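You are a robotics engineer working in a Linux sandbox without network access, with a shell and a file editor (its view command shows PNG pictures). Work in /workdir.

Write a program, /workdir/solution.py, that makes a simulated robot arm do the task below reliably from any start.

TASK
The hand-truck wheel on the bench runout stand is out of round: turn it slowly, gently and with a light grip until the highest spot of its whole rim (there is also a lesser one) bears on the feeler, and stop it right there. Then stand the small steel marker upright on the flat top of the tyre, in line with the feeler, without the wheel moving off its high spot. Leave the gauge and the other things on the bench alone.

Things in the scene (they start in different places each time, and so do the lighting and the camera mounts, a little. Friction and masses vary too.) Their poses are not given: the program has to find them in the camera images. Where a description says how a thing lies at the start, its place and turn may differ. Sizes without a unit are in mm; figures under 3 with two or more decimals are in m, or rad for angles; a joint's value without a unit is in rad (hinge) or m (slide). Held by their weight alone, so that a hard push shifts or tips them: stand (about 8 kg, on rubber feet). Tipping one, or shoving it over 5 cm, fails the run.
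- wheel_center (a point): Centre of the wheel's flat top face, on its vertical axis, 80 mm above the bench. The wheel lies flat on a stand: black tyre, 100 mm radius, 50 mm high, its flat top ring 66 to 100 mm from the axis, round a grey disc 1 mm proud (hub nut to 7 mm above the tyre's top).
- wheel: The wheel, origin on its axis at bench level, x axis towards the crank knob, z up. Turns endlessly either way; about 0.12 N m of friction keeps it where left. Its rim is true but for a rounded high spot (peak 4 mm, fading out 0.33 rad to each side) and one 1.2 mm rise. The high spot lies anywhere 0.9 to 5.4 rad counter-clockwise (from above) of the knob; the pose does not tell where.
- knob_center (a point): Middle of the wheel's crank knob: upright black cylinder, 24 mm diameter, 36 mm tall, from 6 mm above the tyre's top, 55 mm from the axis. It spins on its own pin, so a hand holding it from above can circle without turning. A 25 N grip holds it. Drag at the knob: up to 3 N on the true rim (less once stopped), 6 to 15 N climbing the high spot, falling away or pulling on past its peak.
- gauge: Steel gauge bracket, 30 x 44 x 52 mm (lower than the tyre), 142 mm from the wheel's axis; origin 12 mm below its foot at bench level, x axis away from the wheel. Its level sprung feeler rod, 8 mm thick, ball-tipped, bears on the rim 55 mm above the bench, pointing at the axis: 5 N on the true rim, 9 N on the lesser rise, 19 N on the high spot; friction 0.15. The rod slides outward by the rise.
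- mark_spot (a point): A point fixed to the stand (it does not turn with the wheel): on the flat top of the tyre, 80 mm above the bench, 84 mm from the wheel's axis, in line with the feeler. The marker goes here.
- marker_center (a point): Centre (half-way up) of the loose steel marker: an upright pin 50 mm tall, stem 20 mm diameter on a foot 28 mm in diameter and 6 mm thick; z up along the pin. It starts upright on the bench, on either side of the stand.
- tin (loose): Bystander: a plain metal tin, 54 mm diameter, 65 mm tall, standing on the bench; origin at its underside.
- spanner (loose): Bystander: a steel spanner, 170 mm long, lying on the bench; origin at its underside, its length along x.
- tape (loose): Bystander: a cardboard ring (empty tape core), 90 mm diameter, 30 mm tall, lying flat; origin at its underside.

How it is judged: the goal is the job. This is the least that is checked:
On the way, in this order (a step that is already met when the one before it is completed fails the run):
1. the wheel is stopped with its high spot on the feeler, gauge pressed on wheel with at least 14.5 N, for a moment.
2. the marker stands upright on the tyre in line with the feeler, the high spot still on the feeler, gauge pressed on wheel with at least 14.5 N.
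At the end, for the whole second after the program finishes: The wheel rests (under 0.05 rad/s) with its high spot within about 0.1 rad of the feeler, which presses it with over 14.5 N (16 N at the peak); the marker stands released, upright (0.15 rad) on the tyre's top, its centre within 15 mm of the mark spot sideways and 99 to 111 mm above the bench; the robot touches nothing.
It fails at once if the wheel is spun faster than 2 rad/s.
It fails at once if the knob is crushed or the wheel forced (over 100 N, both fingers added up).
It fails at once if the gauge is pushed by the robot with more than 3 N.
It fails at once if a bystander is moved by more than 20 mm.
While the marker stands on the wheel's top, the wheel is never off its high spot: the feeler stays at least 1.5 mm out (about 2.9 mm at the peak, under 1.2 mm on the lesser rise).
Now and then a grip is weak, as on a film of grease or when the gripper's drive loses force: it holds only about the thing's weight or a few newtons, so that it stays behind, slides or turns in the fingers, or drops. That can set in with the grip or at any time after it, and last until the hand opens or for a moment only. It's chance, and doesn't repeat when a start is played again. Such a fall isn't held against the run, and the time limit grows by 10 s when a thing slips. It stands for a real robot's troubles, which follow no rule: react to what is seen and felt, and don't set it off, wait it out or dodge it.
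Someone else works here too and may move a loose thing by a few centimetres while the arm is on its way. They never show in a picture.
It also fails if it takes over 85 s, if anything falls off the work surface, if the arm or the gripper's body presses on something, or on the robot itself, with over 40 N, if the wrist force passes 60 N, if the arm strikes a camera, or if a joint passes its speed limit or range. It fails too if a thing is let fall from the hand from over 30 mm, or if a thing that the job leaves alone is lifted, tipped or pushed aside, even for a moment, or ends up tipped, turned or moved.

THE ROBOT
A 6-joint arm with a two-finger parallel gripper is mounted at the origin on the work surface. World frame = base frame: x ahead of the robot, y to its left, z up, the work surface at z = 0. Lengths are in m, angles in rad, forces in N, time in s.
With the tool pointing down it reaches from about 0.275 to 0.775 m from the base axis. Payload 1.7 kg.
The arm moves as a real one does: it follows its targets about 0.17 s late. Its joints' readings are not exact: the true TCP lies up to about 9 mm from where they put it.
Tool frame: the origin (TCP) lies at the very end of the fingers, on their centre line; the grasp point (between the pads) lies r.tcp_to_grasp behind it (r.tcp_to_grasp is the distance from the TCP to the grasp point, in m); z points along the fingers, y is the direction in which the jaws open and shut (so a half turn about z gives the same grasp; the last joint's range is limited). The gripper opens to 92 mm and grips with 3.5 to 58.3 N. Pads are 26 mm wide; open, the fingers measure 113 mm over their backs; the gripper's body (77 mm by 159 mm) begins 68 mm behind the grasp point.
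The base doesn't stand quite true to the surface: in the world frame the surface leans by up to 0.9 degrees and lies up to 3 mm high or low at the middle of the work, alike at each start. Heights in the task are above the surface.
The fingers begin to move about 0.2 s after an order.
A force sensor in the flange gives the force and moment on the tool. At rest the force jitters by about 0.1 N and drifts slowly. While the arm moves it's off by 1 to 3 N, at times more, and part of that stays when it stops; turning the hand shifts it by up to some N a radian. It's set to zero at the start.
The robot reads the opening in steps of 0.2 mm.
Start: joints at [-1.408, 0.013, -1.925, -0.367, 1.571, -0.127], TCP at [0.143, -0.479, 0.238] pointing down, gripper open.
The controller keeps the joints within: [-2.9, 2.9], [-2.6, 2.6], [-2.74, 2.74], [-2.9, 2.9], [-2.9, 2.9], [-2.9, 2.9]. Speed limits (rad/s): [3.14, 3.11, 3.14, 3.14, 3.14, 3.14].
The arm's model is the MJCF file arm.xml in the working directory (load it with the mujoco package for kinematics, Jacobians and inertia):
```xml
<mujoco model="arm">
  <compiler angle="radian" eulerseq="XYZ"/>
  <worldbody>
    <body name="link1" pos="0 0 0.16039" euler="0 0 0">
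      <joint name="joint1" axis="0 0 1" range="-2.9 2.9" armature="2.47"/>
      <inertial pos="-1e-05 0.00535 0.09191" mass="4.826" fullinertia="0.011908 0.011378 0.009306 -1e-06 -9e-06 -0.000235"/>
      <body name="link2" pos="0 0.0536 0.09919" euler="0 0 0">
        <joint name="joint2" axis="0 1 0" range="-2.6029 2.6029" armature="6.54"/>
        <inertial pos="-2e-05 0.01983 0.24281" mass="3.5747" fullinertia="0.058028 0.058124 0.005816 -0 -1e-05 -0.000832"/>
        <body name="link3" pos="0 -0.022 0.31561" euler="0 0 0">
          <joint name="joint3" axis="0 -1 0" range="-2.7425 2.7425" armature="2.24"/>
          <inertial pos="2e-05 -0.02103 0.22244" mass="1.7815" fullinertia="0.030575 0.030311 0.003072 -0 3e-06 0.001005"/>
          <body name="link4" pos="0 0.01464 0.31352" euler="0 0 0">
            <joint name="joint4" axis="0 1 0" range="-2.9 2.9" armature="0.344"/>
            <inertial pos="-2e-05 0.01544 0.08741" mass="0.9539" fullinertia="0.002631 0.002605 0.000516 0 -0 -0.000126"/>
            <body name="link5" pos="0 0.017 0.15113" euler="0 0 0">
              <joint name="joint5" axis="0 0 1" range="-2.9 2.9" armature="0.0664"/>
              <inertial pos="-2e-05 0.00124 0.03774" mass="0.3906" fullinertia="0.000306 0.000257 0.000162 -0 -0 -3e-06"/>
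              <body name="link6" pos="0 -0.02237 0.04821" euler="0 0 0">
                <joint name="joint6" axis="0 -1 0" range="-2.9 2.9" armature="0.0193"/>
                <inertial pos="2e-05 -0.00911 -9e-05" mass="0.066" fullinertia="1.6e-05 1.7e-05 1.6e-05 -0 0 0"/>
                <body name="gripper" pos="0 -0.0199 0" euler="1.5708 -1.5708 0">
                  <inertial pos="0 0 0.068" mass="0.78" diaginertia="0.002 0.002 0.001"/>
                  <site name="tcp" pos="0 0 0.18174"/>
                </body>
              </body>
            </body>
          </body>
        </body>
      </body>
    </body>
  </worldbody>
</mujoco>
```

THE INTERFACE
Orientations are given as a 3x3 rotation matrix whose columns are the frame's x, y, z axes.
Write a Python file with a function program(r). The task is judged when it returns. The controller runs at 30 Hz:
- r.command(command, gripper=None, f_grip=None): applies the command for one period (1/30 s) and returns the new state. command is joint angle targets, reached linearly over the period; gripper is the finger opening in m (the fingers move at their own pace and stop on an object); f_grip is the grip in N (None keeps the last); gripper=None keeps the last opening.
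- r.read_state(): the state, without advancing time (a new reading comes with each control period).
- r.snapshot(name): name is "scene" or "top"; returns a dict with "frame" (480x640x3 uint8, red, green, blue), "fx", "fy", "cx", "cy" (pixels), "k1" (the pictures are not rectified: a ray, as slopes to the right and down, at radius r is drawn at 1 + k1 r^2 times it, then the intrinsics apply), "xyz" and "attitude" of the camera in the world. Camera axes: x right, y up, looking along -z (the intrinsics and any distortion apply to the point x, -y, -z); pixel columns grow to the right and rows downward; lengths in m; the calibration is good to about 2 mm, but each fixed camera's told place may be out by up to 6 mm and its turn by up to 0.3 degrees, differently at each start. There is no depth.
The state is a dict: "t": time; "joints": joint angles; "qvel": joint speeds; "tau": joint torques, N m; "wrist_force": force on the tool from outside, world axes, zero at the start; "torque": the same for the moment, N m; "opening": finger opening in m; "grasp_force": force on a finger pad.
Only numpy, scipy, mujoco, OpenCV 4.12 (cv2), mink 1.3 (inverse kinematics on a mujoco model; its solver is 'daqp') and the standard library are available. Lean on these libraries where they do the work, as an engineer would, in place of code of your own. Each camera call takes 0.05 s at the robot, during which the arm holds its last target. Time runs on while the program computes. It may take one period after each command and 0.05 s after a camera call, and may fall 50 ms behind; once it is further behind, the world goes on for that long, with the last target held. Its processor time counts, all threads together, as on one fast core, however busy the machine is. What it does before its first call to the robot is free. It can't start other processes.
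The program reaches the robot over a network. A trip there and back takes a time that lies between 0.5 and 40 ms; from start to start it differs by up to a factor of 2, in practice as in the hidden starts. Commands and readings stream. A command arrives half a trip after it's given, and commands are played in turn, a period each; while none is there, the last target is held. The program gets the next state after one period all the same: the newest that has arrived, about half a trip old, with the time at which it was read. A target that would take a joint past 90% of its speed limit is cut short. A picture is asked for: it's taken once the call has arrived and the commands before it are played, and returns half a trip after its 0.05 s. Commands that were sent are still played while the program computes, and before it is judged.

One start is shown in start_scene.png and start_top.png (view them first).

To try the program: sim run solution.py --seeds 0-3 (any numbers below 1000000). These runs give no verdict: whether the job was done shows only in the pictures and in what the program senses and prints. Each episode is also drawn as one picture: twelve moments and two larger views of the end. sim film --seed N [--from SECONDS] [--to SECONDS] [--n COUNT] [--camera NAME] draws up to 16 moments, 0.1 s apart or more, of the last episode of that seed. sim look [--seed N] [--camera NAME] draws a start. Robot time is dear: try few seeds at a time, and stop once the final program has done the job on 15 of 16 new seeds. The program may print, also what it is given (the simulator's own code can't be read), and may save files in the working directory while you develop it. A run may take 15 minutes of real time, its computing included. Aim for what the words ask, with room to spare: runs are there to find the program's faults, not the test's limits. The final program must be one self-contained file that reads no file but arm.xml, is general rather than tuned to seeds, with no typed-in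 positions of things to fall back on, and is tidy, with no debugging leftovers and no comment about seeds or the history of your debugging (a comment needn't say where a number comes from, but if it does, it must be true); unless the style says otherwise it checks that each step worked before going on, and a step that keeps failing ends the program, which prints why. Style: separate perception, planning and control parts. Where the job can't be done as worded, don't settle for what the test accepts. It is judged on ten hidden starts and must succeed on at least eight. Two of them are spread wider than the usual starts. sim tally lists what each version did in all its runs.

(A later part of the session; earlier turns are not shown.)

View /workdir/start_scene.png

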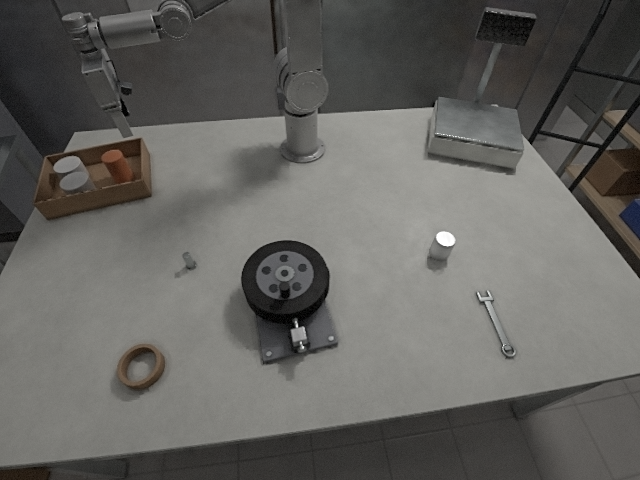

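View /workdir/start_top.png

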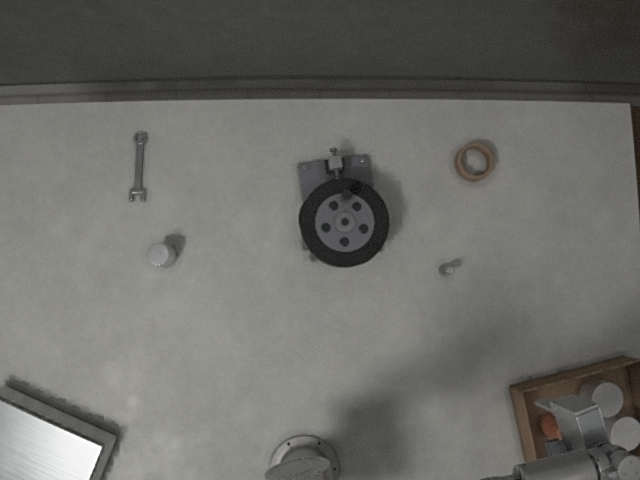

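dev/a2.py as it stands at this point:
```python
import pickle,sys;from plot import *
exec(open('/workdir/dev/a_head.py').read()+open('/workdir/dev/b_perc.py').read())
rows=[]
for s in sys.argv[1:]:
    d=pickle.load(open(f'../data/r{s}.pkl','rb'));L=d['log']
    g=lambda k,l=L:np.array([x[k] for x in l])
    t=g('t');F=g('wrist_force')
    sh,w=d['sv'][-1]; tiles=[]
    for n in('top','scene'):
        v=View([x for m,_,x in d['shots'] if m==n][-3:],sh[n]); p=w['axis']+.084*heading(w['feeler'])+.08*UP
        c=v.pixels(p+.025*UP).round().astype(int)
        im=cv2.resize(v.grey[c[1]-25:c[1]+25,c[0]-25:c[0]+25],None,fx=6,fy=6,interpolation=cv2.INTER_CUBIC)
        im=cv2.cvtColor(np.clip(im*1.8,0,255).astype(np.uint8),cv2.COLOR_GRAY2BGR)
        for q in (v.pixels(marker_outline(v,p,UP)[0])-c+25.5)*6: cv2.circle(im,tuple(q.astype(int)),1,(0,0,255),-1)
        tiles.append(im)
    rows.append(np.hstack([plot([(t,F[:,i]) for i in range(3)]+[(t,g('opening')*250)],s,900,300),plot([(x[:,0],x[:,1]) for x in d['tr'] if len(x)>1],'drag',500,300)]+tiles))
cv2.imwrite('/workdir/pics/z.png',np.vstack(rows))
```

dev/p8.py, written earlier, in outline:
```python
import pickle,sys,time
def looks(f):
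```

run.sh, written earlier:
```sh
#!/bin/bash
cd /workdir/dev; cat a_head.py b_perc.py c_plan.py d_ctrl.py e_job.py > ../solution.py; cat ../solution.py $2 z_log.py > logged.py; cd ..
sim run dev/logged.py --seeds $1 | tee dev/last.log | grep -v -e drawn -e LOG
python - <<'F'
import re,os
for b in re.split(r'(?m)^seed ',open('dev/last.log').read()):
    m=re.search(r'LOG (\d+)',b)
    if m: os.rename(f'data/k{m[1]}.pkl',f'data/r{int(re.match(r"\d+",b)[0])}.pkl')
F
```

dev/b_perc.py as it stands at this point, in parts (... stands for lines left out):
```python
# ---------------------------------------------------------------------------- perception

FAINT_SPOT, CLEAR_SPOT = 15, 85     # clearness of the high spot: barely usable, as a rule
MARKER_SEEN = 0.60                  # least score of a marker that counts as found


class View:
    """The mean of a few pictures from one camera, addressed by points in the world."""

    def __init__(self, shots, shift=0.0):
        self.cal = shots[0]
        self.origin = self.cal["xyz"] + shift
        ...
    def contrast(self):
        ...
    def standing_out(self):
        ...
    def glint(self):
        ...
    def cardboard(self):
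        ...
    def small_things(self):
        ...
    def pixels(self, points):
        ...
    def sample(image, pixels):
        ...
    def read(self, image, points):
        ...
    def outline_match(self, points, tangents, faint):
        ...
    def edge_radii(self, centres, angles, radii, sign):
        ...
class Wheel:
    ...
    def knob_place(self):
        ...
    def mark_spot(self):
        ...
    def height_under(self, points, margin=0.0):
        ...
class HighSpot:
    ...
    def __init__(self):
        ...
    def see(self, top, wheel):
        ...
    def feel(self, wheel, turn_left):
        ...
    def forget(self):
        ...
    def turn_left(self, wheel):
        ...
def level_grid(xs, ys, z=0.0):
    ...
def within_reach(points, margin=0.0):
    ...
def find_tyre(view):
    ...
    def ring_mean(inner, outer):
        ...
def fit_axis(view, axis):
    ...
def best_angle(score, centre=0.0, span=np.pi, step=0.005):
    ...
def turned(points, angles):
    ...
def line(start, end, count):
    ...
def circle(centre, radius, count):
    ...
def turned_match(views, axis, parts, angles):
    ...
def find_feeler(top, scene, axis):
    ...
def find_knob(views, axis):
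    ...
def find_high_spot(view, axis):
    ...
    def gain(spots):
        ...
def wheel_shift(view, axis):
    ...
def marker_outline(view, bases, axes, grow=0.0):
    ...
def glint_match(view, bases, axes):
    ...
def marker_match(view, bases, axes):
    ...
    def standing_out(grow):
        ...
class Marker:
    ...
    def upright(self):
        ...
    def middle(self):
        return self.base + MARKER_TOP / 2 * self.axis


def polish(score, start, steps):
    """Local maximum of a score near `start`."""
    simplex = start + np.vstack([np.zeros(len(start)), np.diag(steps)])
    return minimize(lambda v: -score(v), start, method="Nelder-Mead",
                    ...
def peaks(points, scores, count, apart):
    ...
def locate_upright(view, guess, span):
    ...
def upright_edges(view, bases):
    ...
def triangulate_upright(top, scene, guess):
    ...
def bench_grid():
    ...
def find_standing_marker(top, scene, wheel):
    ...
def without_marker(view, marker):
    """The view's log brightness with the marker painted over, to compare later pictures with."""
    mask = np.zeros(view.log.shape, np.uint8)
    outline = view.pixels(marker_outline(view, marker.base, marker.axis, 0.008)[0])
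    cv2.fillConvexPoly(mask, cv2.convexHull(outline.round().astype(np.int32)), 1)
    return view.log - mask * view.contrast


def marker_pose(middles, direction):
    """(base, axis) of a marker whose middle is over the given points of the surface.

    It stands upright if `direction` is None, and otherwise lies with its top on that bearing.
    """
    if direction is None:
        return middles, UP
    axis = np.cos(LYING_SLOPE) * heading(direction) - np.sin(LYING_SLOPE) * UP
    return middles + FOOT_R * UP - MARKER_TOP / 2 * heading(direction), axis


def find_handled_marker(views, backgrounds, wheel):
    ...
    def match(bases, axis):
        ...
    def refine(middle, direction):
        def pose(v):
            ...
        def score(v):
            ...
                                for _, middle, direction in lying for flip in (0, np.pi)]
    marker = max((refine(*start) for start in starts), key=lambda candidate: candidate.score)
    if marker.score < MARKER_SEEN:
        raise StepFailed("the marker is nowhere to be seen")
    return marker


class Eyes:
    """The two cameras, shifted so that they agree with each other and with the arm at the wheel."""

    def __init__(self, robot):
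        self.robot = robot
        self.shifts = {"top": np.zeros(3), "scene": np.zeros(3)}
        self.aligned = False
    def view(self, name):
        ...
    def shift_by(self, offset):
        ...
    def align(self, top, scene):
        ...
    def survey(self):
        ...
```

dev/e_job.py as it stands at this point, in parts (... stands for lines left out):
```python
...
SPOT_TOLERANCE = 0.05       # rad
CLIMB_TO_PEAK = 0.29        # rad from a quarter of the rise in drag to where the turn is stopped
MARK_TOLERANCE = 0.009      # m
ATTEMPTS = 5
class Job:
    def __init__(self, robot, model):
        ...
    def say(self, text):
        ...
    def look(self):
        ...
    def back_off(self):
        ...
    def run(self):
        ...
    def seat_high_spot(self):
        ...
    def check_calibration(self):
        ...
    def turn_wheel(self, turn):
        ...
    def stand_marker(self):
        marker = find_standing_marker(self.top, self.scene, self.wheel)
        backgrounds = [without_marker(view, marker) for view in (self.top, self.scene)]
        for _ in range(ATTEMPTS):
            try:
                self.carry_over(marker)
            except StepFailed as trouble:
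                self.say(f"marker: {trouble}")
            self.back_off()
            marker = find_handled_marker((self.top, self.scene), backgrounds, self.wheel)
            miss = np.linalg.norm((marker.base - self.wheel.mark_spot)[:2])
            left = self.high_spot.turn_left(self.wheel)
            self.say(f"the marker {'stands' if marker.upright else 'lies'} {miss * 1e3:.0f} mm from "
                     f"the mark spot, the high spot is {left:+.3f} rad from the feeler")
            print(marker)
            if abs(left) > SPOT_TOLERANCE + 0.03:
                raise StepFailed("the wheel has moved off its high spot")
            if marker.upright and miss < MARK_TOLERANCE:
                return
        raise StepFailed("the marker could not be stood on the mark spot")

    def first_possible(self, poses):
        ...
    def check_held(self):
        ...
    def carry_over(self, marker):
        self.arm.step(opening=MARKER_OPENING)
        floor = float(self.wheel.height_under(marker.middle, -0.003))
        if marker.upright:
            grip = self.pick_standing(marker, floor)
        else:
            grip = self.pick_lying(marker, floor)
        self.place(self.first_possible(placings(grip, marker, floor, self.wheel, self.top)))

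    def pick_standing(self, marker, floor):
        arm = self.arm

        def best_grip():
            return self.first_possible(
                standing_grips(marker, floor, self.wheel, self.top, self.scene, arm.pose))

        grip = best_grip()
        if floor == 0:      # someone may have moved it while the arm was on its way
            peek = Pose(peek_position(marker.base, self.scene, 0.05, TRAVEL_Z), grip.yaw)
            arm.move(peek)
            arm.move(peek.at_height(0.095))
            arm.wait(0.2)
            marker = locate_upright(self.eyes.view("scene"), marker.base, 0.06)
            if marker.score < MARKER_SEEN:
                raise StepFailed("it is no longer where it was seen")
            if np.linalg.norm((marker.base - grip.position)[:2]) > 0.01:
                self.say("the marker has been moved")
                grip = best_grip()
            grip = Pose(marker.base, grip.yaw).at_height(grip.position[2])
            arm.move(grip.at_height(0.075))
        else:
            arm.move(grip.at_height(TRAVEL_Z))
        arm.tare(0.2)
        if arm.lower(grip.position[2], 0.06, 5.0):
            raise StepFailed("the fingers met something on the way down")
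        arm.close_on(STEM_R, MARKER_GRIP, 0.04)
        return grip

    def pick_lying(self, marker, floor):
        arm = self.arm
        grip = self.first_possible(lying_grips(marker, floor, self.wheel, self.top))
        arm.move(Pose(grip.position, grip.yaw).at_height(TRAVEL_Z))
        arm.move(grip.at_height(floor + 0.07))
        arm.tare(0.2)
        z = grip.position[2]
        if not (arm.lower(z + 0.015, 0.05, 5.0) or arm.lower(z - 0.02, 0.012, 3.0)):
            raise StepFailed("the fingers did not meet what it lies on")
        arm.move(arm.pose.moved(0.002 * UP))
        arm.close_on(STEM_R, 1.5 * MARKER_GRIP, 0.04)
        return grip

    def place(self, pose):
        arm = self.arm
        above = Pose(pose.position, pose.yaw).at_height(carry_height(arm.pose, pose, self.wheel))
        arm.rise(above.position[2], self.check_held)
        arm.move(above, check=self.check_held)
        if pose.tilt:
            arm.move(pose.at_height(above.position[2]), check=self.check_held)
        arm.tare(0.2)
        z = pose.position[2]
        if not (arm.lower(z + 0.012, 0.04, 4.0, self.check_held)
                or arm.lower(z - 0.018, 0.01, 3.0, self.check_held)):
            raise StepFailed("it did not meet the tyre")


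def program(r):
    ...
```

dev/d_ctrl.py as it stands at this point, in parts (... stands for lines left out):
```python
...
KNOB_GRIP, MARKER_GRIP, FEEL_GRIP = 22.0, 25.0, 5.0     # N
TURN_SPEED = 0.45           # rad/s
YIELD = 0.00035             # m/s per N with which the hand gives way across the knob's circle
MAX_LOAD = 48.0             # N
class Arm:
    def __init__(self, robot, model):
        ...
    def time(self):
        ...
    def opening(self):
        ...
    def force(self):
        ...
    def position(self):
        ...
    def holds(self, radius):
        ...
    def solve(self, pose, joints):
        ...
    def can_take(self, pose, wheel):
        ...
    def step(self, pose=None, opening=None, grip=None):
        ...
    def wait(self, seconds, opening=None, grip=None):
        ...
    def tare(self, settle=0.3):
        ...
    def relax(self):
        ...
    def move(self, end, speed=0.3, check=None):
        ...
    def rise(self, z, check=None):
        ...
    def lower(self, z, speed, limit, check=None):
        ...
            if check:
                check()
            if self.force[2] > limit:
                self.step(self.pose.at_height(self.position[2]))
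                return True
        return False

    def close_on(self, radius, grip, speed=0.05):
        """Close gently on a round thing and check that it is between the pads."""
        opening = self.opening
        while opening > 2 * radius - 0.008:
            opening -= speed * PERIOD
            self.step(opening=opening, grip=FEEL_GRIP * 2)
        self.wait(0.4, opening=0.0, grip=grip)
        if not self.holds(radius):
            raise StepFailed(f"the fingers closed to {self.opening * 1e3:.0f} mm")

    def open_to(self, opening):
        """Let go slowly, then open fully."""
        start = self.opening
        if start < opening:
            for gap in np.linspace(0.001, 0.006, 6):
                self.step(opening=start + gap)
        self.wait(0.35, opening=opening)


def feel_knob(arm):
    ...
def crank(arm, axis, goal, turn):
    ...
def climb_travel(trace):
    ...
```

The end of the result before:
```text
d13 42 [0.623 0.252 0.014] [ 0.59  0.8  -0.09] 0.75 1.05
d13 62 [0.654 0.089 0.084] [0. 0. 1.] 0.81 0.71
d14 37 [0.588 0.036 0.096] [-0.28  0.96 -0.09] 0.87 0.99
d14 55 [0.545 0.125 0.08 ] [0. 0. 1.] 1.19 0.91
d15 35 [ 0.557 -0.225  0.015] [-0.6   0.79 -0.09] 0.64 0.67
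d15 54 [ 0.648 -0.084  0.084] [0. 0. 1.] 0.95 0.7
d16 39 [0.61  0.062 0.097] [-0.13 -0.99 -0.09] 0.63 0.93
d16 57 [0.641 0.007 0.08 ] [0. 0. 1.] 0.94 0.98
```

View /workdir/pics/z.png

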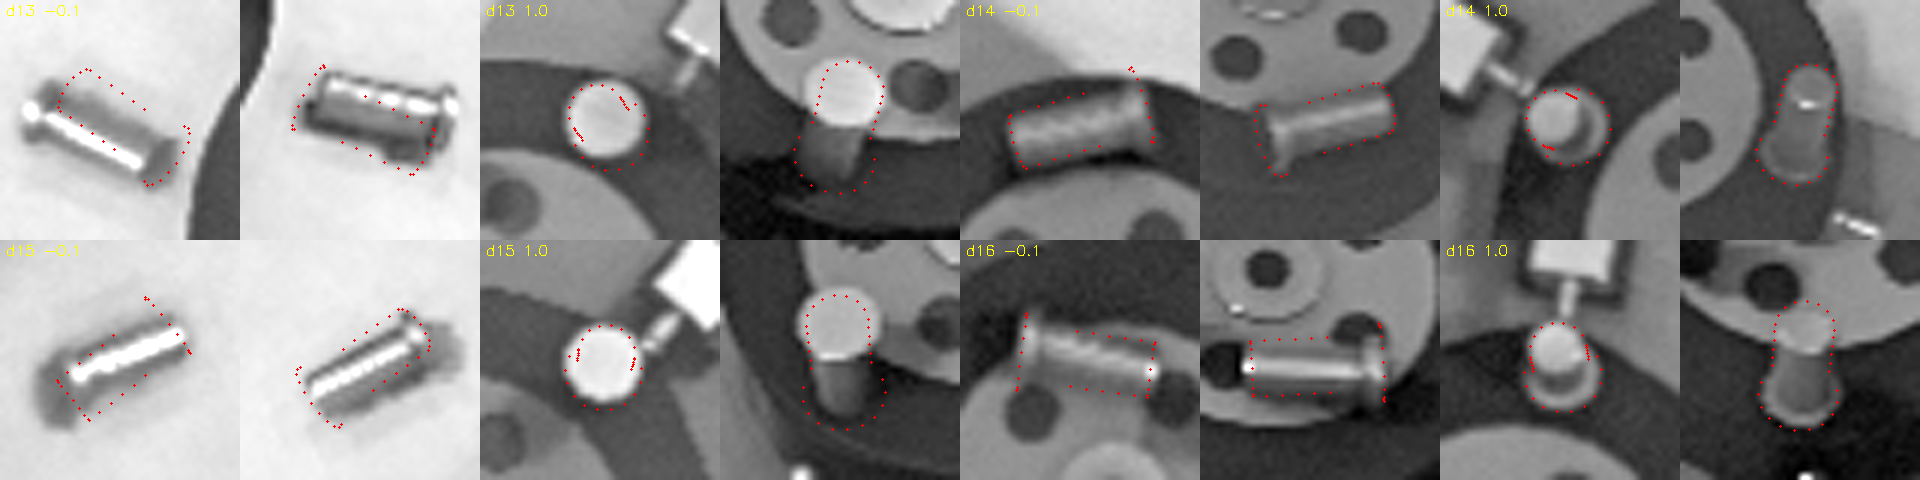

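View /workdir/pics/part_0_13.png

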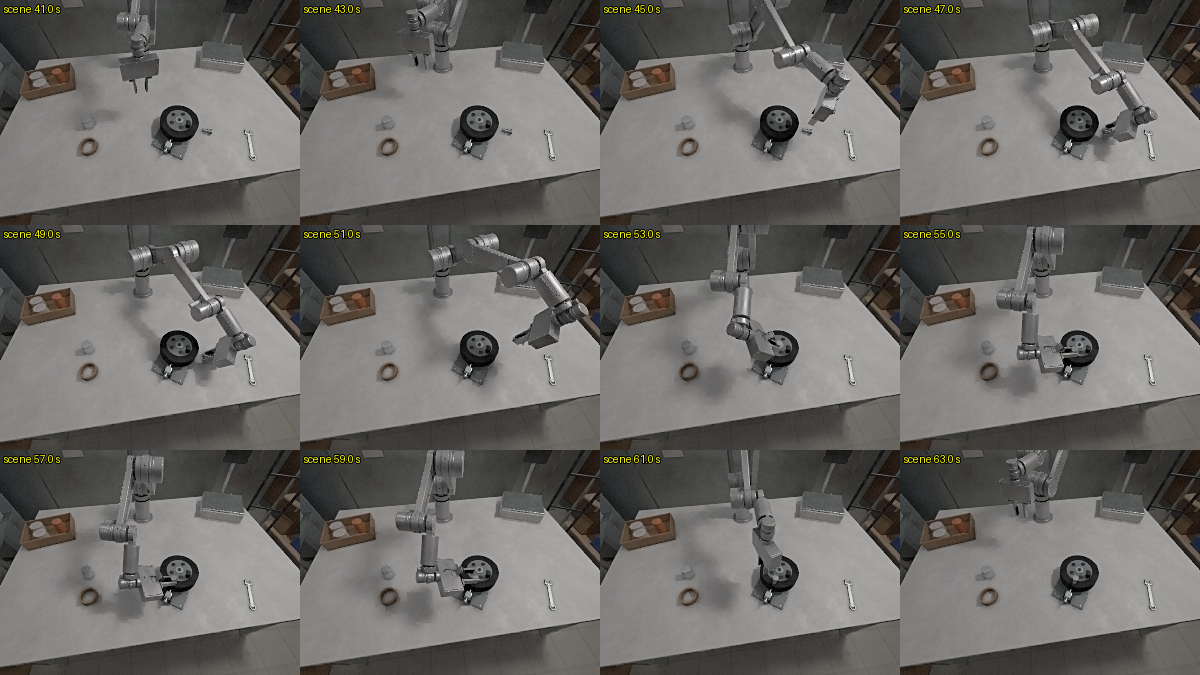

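```bash
cd /workdir/dev; python - <<'E'
s=open('b_perc.py').read()
a=s.index('def marker_pose');b=s.index('class Eyes')
s=s[:a]+'''def resting_pose(spots, way):
    """(base, axis) of a marker resting with its middle over the given points of a surface.

    `way` is "foot" or "head" for the end it stands on, or else the bearing of its top as it lies.
    """
    if way == "foot":
        return spots, UP
    if way == "head":
        return spots + MARKER_TOP * UP, -UP
    axis = np.cos(LYING_SLOPE) * heading(way) - np.sin(LYING_SLOPE) * UP
    return spots + FOOT_R * UP - MARKER_TOP / 2 * heading(way), axis


def find_handled_marker(views, backgrounds, wheel):
    """The marker wherever it has got to, standing or lying, from what is new in the pictures."""
    changes = [view.log - background for view, background in zip(views, backgrounds)]
    changes = [change - np.median(change) for change in changes]
    # Per pixel: whether it has changed, and whether it has brightened, which no shadow does.
    news = [np.clip(cv2.merge([np.abs(c) / 0.08 - 0.5, c / 0.15 - 0.5]), 0, 1) for c in changes]

    def match(bases, axis):
        total = 0.0
        for view, new in zip(views, news):
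            inside, outside = (view.read(new, marker_outline(view, bases, axis, grow)[0]).mean(-2)
                               for grow in (-0.004, 0.005))
            total += (view.outline_match(*marker_outline(view, bases, axis), 0.03)
                      + inside @ [0.6, 0.2] - outside @ [0.2, 1.5])
        return total / len(views)

    def refine(spot, way):
        def pose(v):
            return resting_pose(v[:3], way if isinstance(way, str) else way + 20 * v[3])

        def score(v):
            return match(*pose(v)) - 0.06 * ((v[2] - spot[2]) / 0.008) ** 2

        best = polish(score, np.append(spot, 0.0), [0.002, 0.002, 0.003, 0.005])
        return Marker(*pose(best), score(best))

    def best_spot(way):
        scores = match(*resting_pose(spots, way))
        return scores.max(), spots[scores.argmax()], way

    grid = bench_grid()
    grid[..., 2] = wheel.height_under(grid)
    changed = [ndimage.uniform_filter(view.read(new, grid + FOOT_R * UP)[..., 0], 5)
               for view, new in zip(views, news)]
    shown = (np.minimum(*changed) * within_reach(grid, 0.02)).ravel()
    spots = grid.reshape(-1, 3)[np.argsort(-shown)[:min(400, np.count_nonzero(shown > 0.3))]]
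    if not len(spots):
        raise StepFailed("the marker is nowhere to be seen")
    lying = sorted(map(best_spot, np.linspace(0, 2 * np.pi, 20, endpoint=False)),
                   key=lambda trial: -trial[0])
    found = [refine(spot, way) for _, spot, way in [best_spot("foot"), best_spot("head"), *lying[:4]]]
    print([round(float(f.score),2) for f in found])
    marker = max(found, key=lambda candidate: candidate.score)
    if marker.score < MARKER_NEW:
        raise StepFailed("the marker is nowhere to be seen")
    return marker


'''+s[b:]
s=s.replace('''counts as found
''','''counts as found
MARKER_NEW = 0.45                   # the same when it is sought by what has changed
''')
s=s.replace('''        return self.base + MARKER_TOP / 2 * self.axis
''','''        return self.base + MARKER_TOP / 2 * self.axis

    def end_for_end(self):
        """The lying marker in the same place with its ends exchanged."""
        axis = self.axis * [-1, -1, 1]
        return Marker(self.middle - MARKER_TOP / 2 * axis, axis, self.score)
''')
open('b_perc.py','w').write(s)

s=open('e_job.py').read()
s=s.replace('''            if marker.upright and miss''','''            if marker.axis[2] < -0.9:
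                raise StepFailed("the marker stands on its head")
            if marker.upright and miss''')
s=s.replace('''        else:
            grip = self.pick_lying''','''        else:
            marker = self.feel_ends(marker, floor)
            grip = self.pick_lying''')
a=s.index('    def pick_lying');b=s.index('    def place(')
s=s[:a]+'''    def reach_down(self, pose):
        """Bring the open fingers down until they touch, about at the pose, and lift them clear."""
        arm, z = self.arm, pose.position[2]
        arm.move(pose.at_height(z + 0.035))
        arm.tare(0.2)
        if not (arm.lower(z + 0.018, 0.03, 4.0) or arm.lower(z - 0.02, 0.014, 3.0)):
            raise StepFailed("the fingers did not meet what it lies on")
        arm.move(arm.pose.moved(0.003 * UP))

    def feel_ends(self, marker, floor):
        """The lying marker, the right way round: its shadow can pass for its foot in a picture."""
        arm = self.arm
        end = (marker.base + 0.043 * marker.axis) * [1, 1, 0] + floor * UP
        pinch = down_pose(end, bearing(marker.axis) + np.pi / 2, arm.pose)
        arm.move(pinch.at_height(TRAVEL_Z))
        if crowding(pinch.moved(0.003 * UP), self.wheel, self.top) > 1:
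            return marker
        self.reach_down(pinch)
        width = arm.close_gently(2 * STEM_R, FEEL_GRIP)
        arm.open_to(MARKER_OPENING)
        if not 2 * STEM_R - 0.003 < width < 2 * FOOT_R + 0.005:
            raise StepFailed("it does not lie where it was seen")
        return marker.end_for_end() if width > STEM_R + FOOT_R else marker

    def pick_lying(self, marker, floor):
        arm = self.arm
        grip = self.first_possible(lying_grips(marker, floor, self.wheel, self.top))
        if abs(grip.yaw - arm.pose.yaw) > 0.1:
            arm.rise(TRAVEL_Z)
            arm.move(Pose(grip.position, grip.yaw).at_height(TRAVEL_Z))
        self.reach_down(grip)
        arm.close_on(STEM_R, 1.5 * MARKER_GRIP)
        return grip

'''+s[b:]
s=s.replace('MARKER_GRIP, 0.04)','MARKER_GRIP)')
open('e_job.py','w').write(s)

s=open('d_ctrl.py').read()
a=s.index('    def close_on');b=s.index('    def open_to')
s=s[:a]+'''    def close_gently(self, width, grip):
        """Close slowly on a thing of about the given width; returns the opening."""
        for opening in np.arange(self.opening, width - 0.008, -0.045 * PERIOD):
            self.step(opening=opening, grip=min(grip, 2 * FEEL_GRIP))
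        self.wait(0.4, opening=0.0, grip=grip)
        return self.opening

    def close_on(self, radius, grip):
        """Grip a round thing and check that it is between the pads."""
        self.close_gently(2 * radius, grip)
        if not self.holds(radius):
            raise StepFailed(f"the fingers closed to {self.opening * 1e3:.0f} mm")

'''+s[b:]
open('d_ctrl.py','w').write(s)
E
python p8.py d13 d14 d15 d16 r5 r6 r7 r8 r9 r10 r11 r12 2>&1 | tail -50
```

View /workdir/pics/z.png

```text
[0.64, 0.66, 0.8, 0.76, 0.8, 0.77]
d13 42 [0.644 0.31  0.015] [-0.43 -0.9  -0.09] 0.8 0.95
[0.78, 1.02, 0.53, 0.49, 0.53, 0.53]
d13 62 [0.653 0.086 0.131] [-0. -0. -1.] 1.02 0.78
[0.38, 0.29, 0.96, 0.94, 0.7, 0.64]
d14 37 [0.588 0.036 0.095] [-0.28  0.95 -0.09] 0.96 1.1
[1.39, 1.03, 0.9, 0.9, 0.64, 0.64]
d14 55 [0.545 0.125 0.08 ] [0. 0. 1.] 1.39 1.07
[0.54, 0.6, 0.67, 0.67, 0.63, 0.64]
d15 35 [ 0.532 -0.18   0.016] [ 0.4  -0.91 -0.09] 0.67 0.92
[0.96, 1.1, 0.64, 0.56, 0.64, 0.49]
d15 54 [ 0.645 -0.083  0.132] [-0. -0. -1.] 1.1 0.74
[0.56, 0.48, 0.63, 0.55, 0.59, 0.58]
d16 39 [0.61  0.009 0.096] [-0.04  1.   -0.09] 0.63 1.01
[1.12, 0.82, 0.57, 0.55, 0.56, 0.51]
d16 57 [0.641 0.007 0.08 ] [0. 0. 1.] 1.12 1.19
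[1.19, 1.0, 0.51, 0.51, 0.5, 0.5]
r5 39 [ 0.626 -0.08   0.079] [0. 0. 1.] 1.19 1.04
[1.36, 0.77, 0.63, 0.49, 0.62, 0.54]
r6 39 [ 0.655 -0.093  0.081] [0. 0. 1.] 1.36 0.94
[1.18, 0.7, 0.65, 0.64, 0.6, 0.59]
r7 39 [ 0.631 -0.005  0.079] [0. 0. 1.] 1.18 0.87
[1.3, 0.96, 0.71, 0.69, 0.46, 0.41]
r8 46 [0.602 0.14  0.08 ] [0. 0. 1.] 1.3 0.9
[1.2, 0.97, 0.56, 0.6, 0.53, 0.48]
r9 40 [0.646 0.011 0.081] [0. 0. 1.] 1.2 0.76
[1.25, 0.89, 0.59, 0.55, 0.59, 0.59]
r10 38 [ 0.571 -0.14   0.078] [0. 0. 1.] 1.25 1.08
[1.37, 0.87, 0.66, 0.57, 0.56, 0.51]
r11 38 [ 0.664 -0.163  0.081] [0. 0. 1.] 1.37 0.82
[1.26, 0.98, 0.72, 0.69, 0.63, 0.54]
r12 38 [ 0.592 -0.056  0.079] [0. 0. 1.] 1.26 0.74
```

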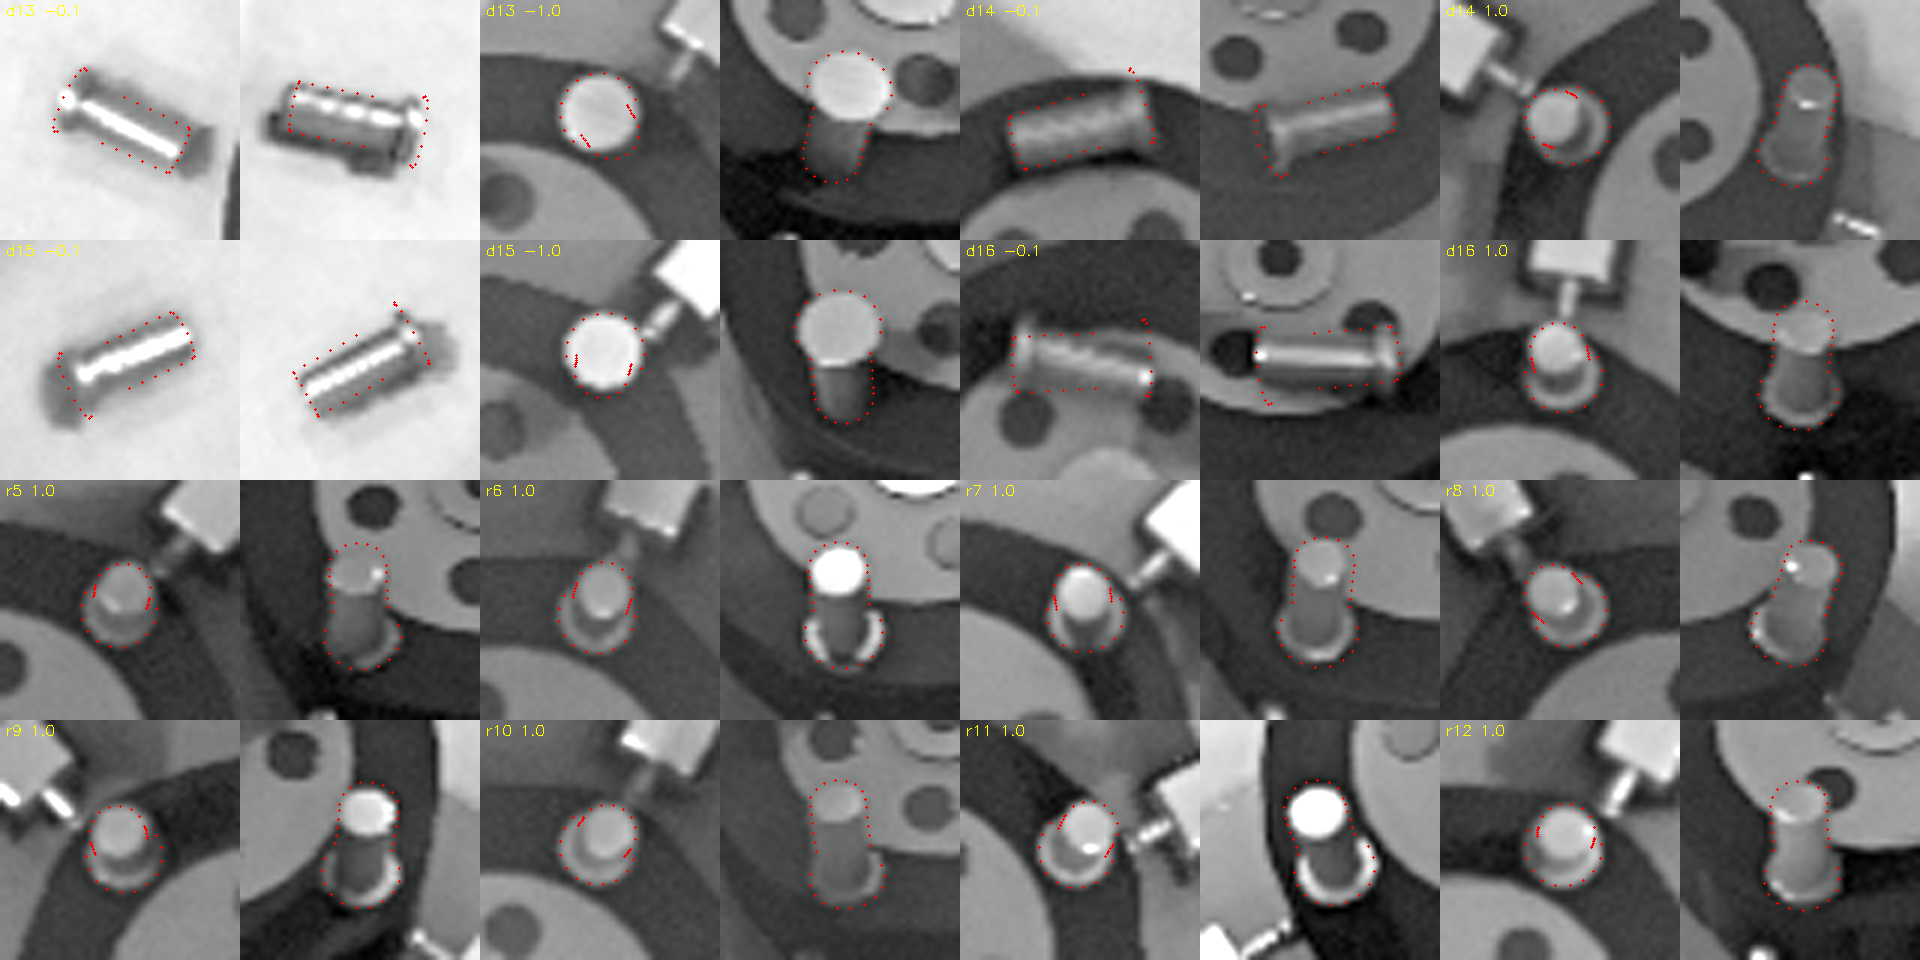

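```bash
cd /workdir/dev; python - <<'E'
s=open('b_perc.py').read()
s=s.replace('''            return match(*pose(v)) - 0.06 * ((v[2] - spot[2]) / 0.008) ** 2
''','''            unlikely = 0.06 * ((v[2] - spot[2]) / 0.008) ** 2 + 0.08 * (way == "head")
            return match(*pose(v)) - unlikely
''')
open('b_perc.py','w').write(s)
E
cat > weak.py <<'E'

# test harness: weak grip on the knob once, and a stale marker position
_co=Arm.close_on; _k=[0]
def _c(self,radius,grip):
    if radius==KNOB_R and not _k[0]: _k[0]=1; grip=3.5; print('WEAK')
    _co(self,radius,grip)
Arm.close_on=_c
_ps=Job.pick_standing
def _q(self,marker,floor):
    return _ps(self,Marker(marker.base+.035*heading(self.arm.time*50),UP,1),floor)
Job.pick_standing=_q
E
./run.sh 17-20 drop.py; for s in 17 18 19 20; do cp ../data/r$s.pkl ../data/d$s.pkl; done; ./run.sh 21-22 weak.py;  python p8.py d17 d18 d19 d20 r21 r22 >/dev/null
```

View /workdir/pics/z.png

```text
seed 17: ran (40.34 s, 1.38 s of it while the program computed)
  peaks (forces smoothed over 0.04 s; joint_speed as a share of its limit): {'wrist_N': 21.89, 'joint_speed': 0.66}
  printed:
     11.6 s  the knob is felt [ 4.9 -2.6] mm from where it was seen
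     20.0 s  turned -2.38 rad against up to 22 N
     22.8 s  the high spot is +0.003 rad from the feeler
    [(0.002, 1.25), (0.014, 1.0), (-0.006, 1.05)]
    DROP 0.75 -0.8
     34.1 s  marker: dropped for the test
    [0.33, 0.22, 0.21, 0.22, 0.18, 0.17]
     38.0 s  giving up: the marker is nowhere to be seen
seed 18: stopped at 48.63 s: the force at the wrist passed 60 N (48.63 s, 2.2 s of it while the program computed)
  peaks (forces smoothed over 0.04 s; joint_speed as a share of its limit): {'wrist_N': 60.71, 'joint_speed': 0.66}; upsets: ['stand was moved 35 mm at 3.2 s']
  printed:
      4.1 s  turning: the stand has been moved
      6.0 s  the high spot is +2.449 rad from the feeler
    [(2.427, 1.13), (2.492, 0.56)]
     16.6 s  the knob is felt [-0.  -1.3] mm from where it was seen
     25.1 s  turned +2.45 rad against up to 23 N
     28.0 s  the high spot is -0.015 rad from the feeler
    [(-0.019, 1.13), (0.046, 0.56), (-0.037, 1.0), (-0.021, 1.01)]
    DROP 0.75 -0.8
     39.3 s  marker: dropped for the test
    [0.66, 0.6, 0.6, 0.58, 0.63, 0.6]
     43.4 s  the marker stands 58 mm from the mark spot, the high spot is -0.015 rad from the feeler
    Marker(base=array([ 0.64612773, -0.0663594 ,  0.01217849]), axis=array([0., 0., 1.]), score=np.float64(0.6559664088452022))
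     48.6 s  marker: the fingers met something on the way down
seed 19: ran (85.73 s, 4.0 s of it while the program computed)
  peaks (forces smoothed over 0.04 s; joint_speed as a share of its limit): {'wrist_N': 28.67, 'joint_speed': 0.71}
  printed:
     11.6 s  the knob is felt [ 3.9 -3.6] mm from where it was seen
     18.6 s  turned -1.35 rad against up to 26 N
     21.4 s  the high spot is -0.022 rad from the feeler
    [(-0.023, 1.04), (0.012, 1.0), (-0.07, 0.68)]
    DROP 0.75 0
     30.9 s  marker: dropped for the test
    [0.51, 0.44, 0.76, 0.73, 0.67, 0.63]
     33.8 s  the marker lies 87 mm from the mark spot, the high spot is -0.028 rad from the feeler
    Marker(base=array([ 0.53406615, -0.02687661,  0.02567984]), axis=array([ 0.78569275,  0.61195603, -0.09053575]), score=np.float64(0.7628114478031396))
     42.3 s  marker: the fingers closed to 0 mm
    [0.52, 0.44, 0.76, 0.73, 0.67, 0.63]
     46.2 s  the marker lies 86 mm from the mark spot, the high spot is -0.024 rad from the feeler
    Marker(base=array([ 0.5339032 , -0.02649105,  0.02589283]), axis=array([ 0.79202995,  0.60373159, -0.09053575]), score=np.float64(0.7646281459280018))
     55.0 s  marker: the fingers closed to 0 mm
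    [0.51, 0.43, 0.75, 0.74, 0.68, 0.63]
     58.9 s  the marker lies 86 mm from the mark spot, the high spot is -0.024 rad from the feeler
    Marker(base=array([ 0.53435977, -0.02680215,  0.0263842 ]), axis=array([ 0.78501827,  0.61282102, -0.09053575]), score=np.float64(0.7523559520642632))
     67.2 s  marker: the fingers closed to 0 mm
    [0.52, 0.45, 0.78, 0.74, 0.69, 0.62]
     71.2 s  the marker lies 86 mm from the mark spot, the high spot is -0.028 rad from the feeler
    Marker(base=array([ 0.53398944, -0.02666518,  0.02562117]), axis=array([ 0.7874596 ,  0.60968078, -0.09053575]), score=np.float64(0.7760345950523199))
     79.5 s  marker: the fingers closed to 0 mm
    [0.5, 0.44, 0.75, 0.73, 0.66, 0.61]
     83.4 s  the marker lies 86 mm from the mark spot, the high spot is -0.024 rad from the feeler
    Marker(base=array([ 0.53392021, -0.02675813,  0.02532179]), axis=array([ 0.78718315,  0.61003768, -0.09053575]), score=np.float64(0.7525299690267585))
     83.4 s  giving up: the marker could not be stood on the mark spot
seed 20: ran (66.28 s, 2.61 s of it while the program computed)
  peaks (forces smoothed over 0.04 s; joint_speed as a share of its limit): {'wrist_N': 37.46, 'joint_speed': 0.69}; upsets: ['stand was moved 26 mm at 2.7 s']
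  printed:
      3.9 s  turning: the stand has been moved
      5.7 s  the high spot is -1.155 rad from the feeler
    [(-1.149, 0.89), (-1.164, 0.66)]
     15.9 s  the knob is felt [2.4 2.4] mm from where it was seen
     21.7 s  turned -1.16 rad against up to 24 N
     24.5 s  the high spot is +0.022 rad from the feeler
    [(0.013, 0.89), (-0.002, 0.66), (0.041, 1.0), (0.026, 0.97)]
    DROP 0.5 0
     34.1 s  marker: dropped for the test
    [0.56, 0.46, 0.87, 0.72, 0.87, 0.68]
     37.2 s  the marker lies 201 mm from the mark spot, the high spot is +0.022 rad from the feeler
    Marker(base=array([ 0.57442821, -0.09446717,  0.01275645]), axis=array([ 0.8122068 ,  0.57630147, -0.09053575]), score=np.float64(0.8655077021295998))
    [1.02, 0.77, 0.51, 0.43, 0.46, 0.46]
     63.9 s  the marker stands 2 mm from the mark spot, the high spot is +0.022 rad from the feeler
    Marker(base=array([0.55556583, 0.1044324 , 0.07727134]), axis=array([0., 0., 1.]), score=np.float64(1.0174957130001345))
     63.9 s  done
4 run
seed 21: ran (50.58 s, 1.43 s of it while the program computed)
  peaks (forces smoothed over 0.04 s; joint_speed as a share of its limit): {'wrist_N': 24.14, 'joint_speed': 0.66}
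  printed:
     11.8 s  the knob is felt [-0.5 -3. ] mm from where it was seen
    WEAK
     14.7 s  turning: the knob slipped in the fingers
     17.9 s  the high spot is +0.805 rad from the feeler
    [(0.803, 0.79), (0.808, 0.73)]
     25.0 s  the knob is felt [-0.3 -0.2] mm from where it was seen
     30.1 s  turned +0.81 rad against up to 25 N
     33.2 s  the high spot is +0.003 rad from the feeler
    [(-0.004, 0.79), (0.001, 0.73), (-0.008, 1.0), (0.023, 0.83)]
     37.0 s  the marker has been moved
    [1.27, 0.85, 0.66, 0.61, 0.65, 0.59]
     48.4 s  the marker stands 3 mm from the mark spot, the high spot is +0.003 rad from the feeler
    Marker(base=array([ 0.64815363, -0.07091373,  0.08079057]), axis=array([0., 0., 1.]), score=np.float64(1.266170333741234))
     48.4 s  done
seed 22: ran (48.86 s, 1.32 s of it while the program computed)
  peaks (forces smoothed over 0.04 s; joint_speed as a share of its limit): {'wrist_N': 20.54, 'joint_speed': 0.66}
  printed:
     11.7 s  the knob is felt [ 6.4 -1. ] mm from where it was seen
    WEAK
     13.8 s  turning: the fingers closed to 27 mm
     16.8 s  the high spot is +0.895 rad from the feeler
    [(0.896, 1.16), (0.893, 1.17)]
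     23.8 s  the knob is felt [ 0. -0.] mm from where it was seen
     28.8 s  turned +0.89 rad against up to 20 N
     31.7 s  the high spot is -0.002 rad from the feeler
    [(0.001, 1.16), (-0.002, 1.17), (-0.008, 1.0), (-0.002, 0.62)]
     35.2 s  the marker has been moved
    [1.31, 0.71, 0.59, 0.55, 0.59, 0.43]
     46.7 s  the marker stands 5 mm from the mark spot, the high spot is +0.003 rad from the feeler
    Marker(base=array([0.6634187 , 0.06368903, 0.08033982]), axis=array([0., 0., 1.]), score=np.float64(1.3118589121641784))
     46.7 s  done
2 run
```

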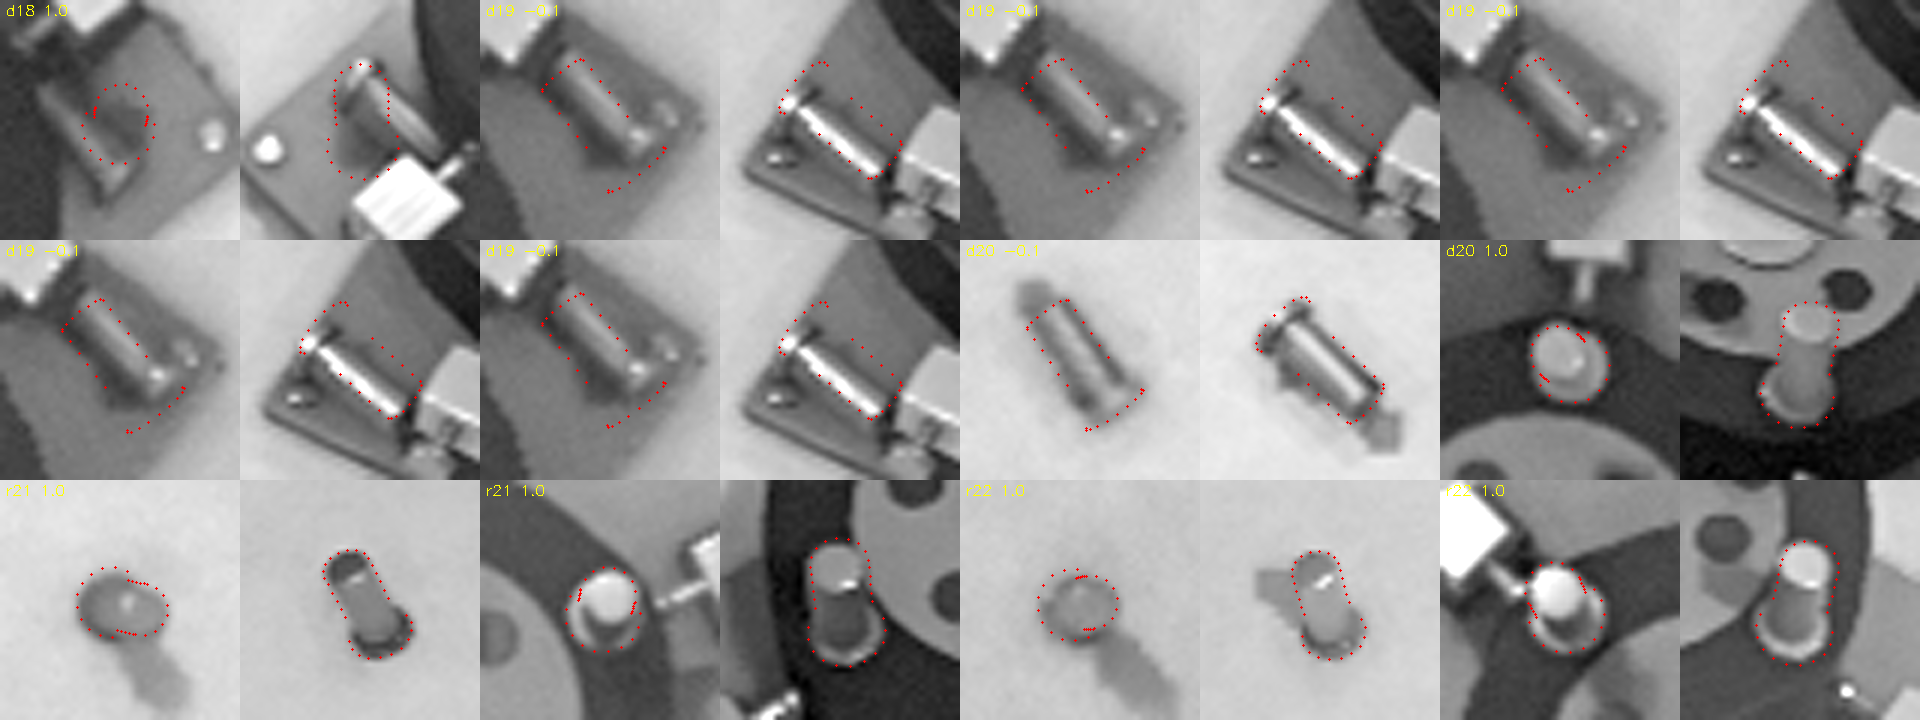

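```bash
cd /workdir/dev; python a2.py 17 18 19 20; cp ../pics/z.png ../pics/z2.png; python - <<'E'
from p8 import *
L=looks('../data/d17.pkl');T,S,W,t=L[-1]
cv2.imwrite('../pics/z.png',np.hstack([T.grey,S.grey]).astype(np.uint8))
E
```

View /workdir/pics/z.png

View /workdir/pics/z2.png

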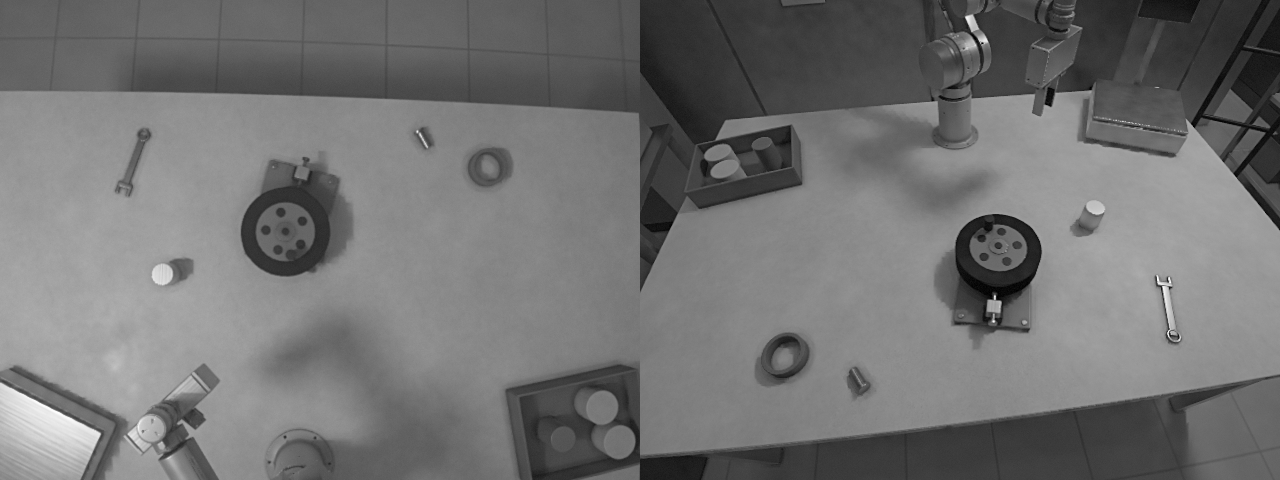

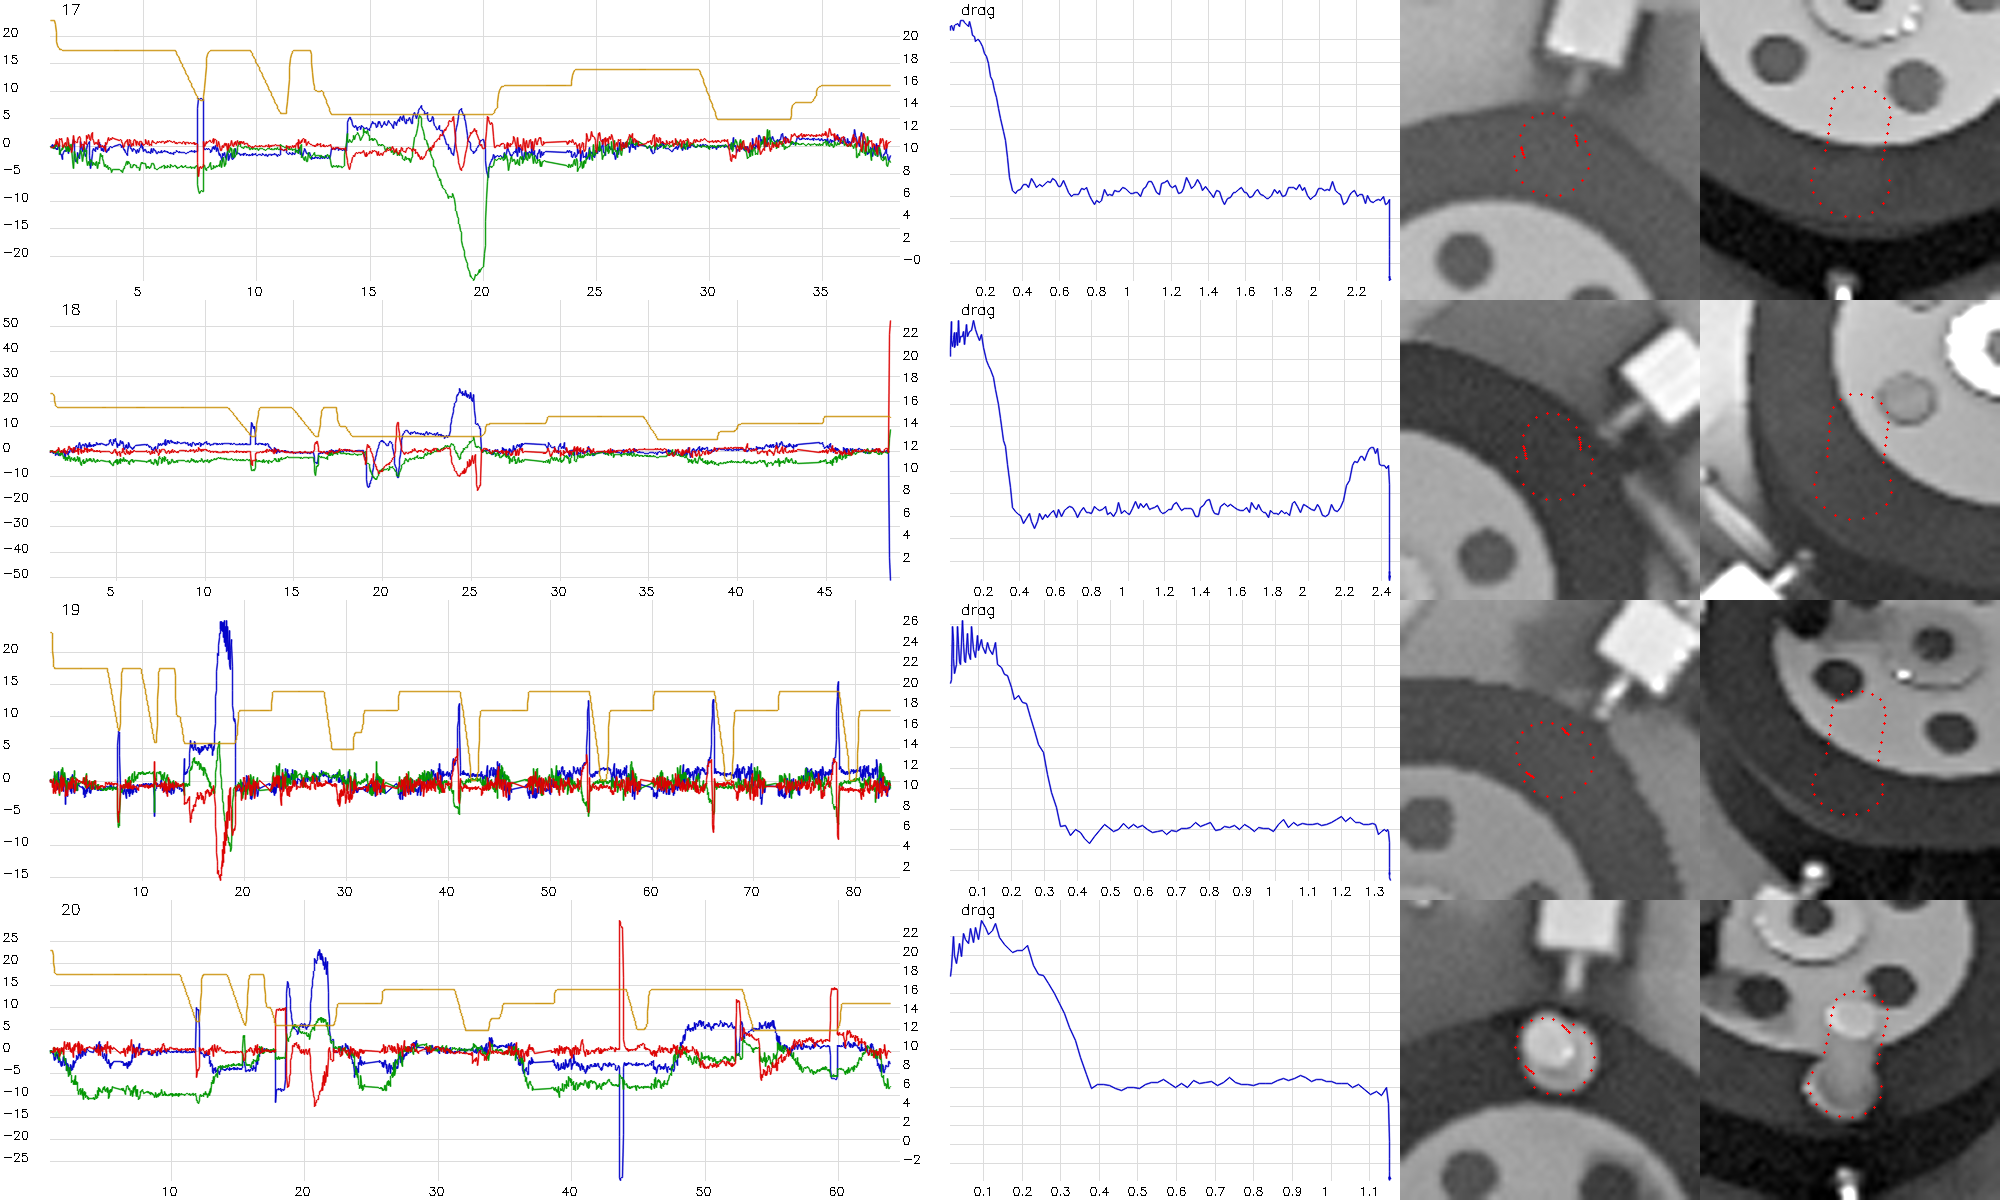

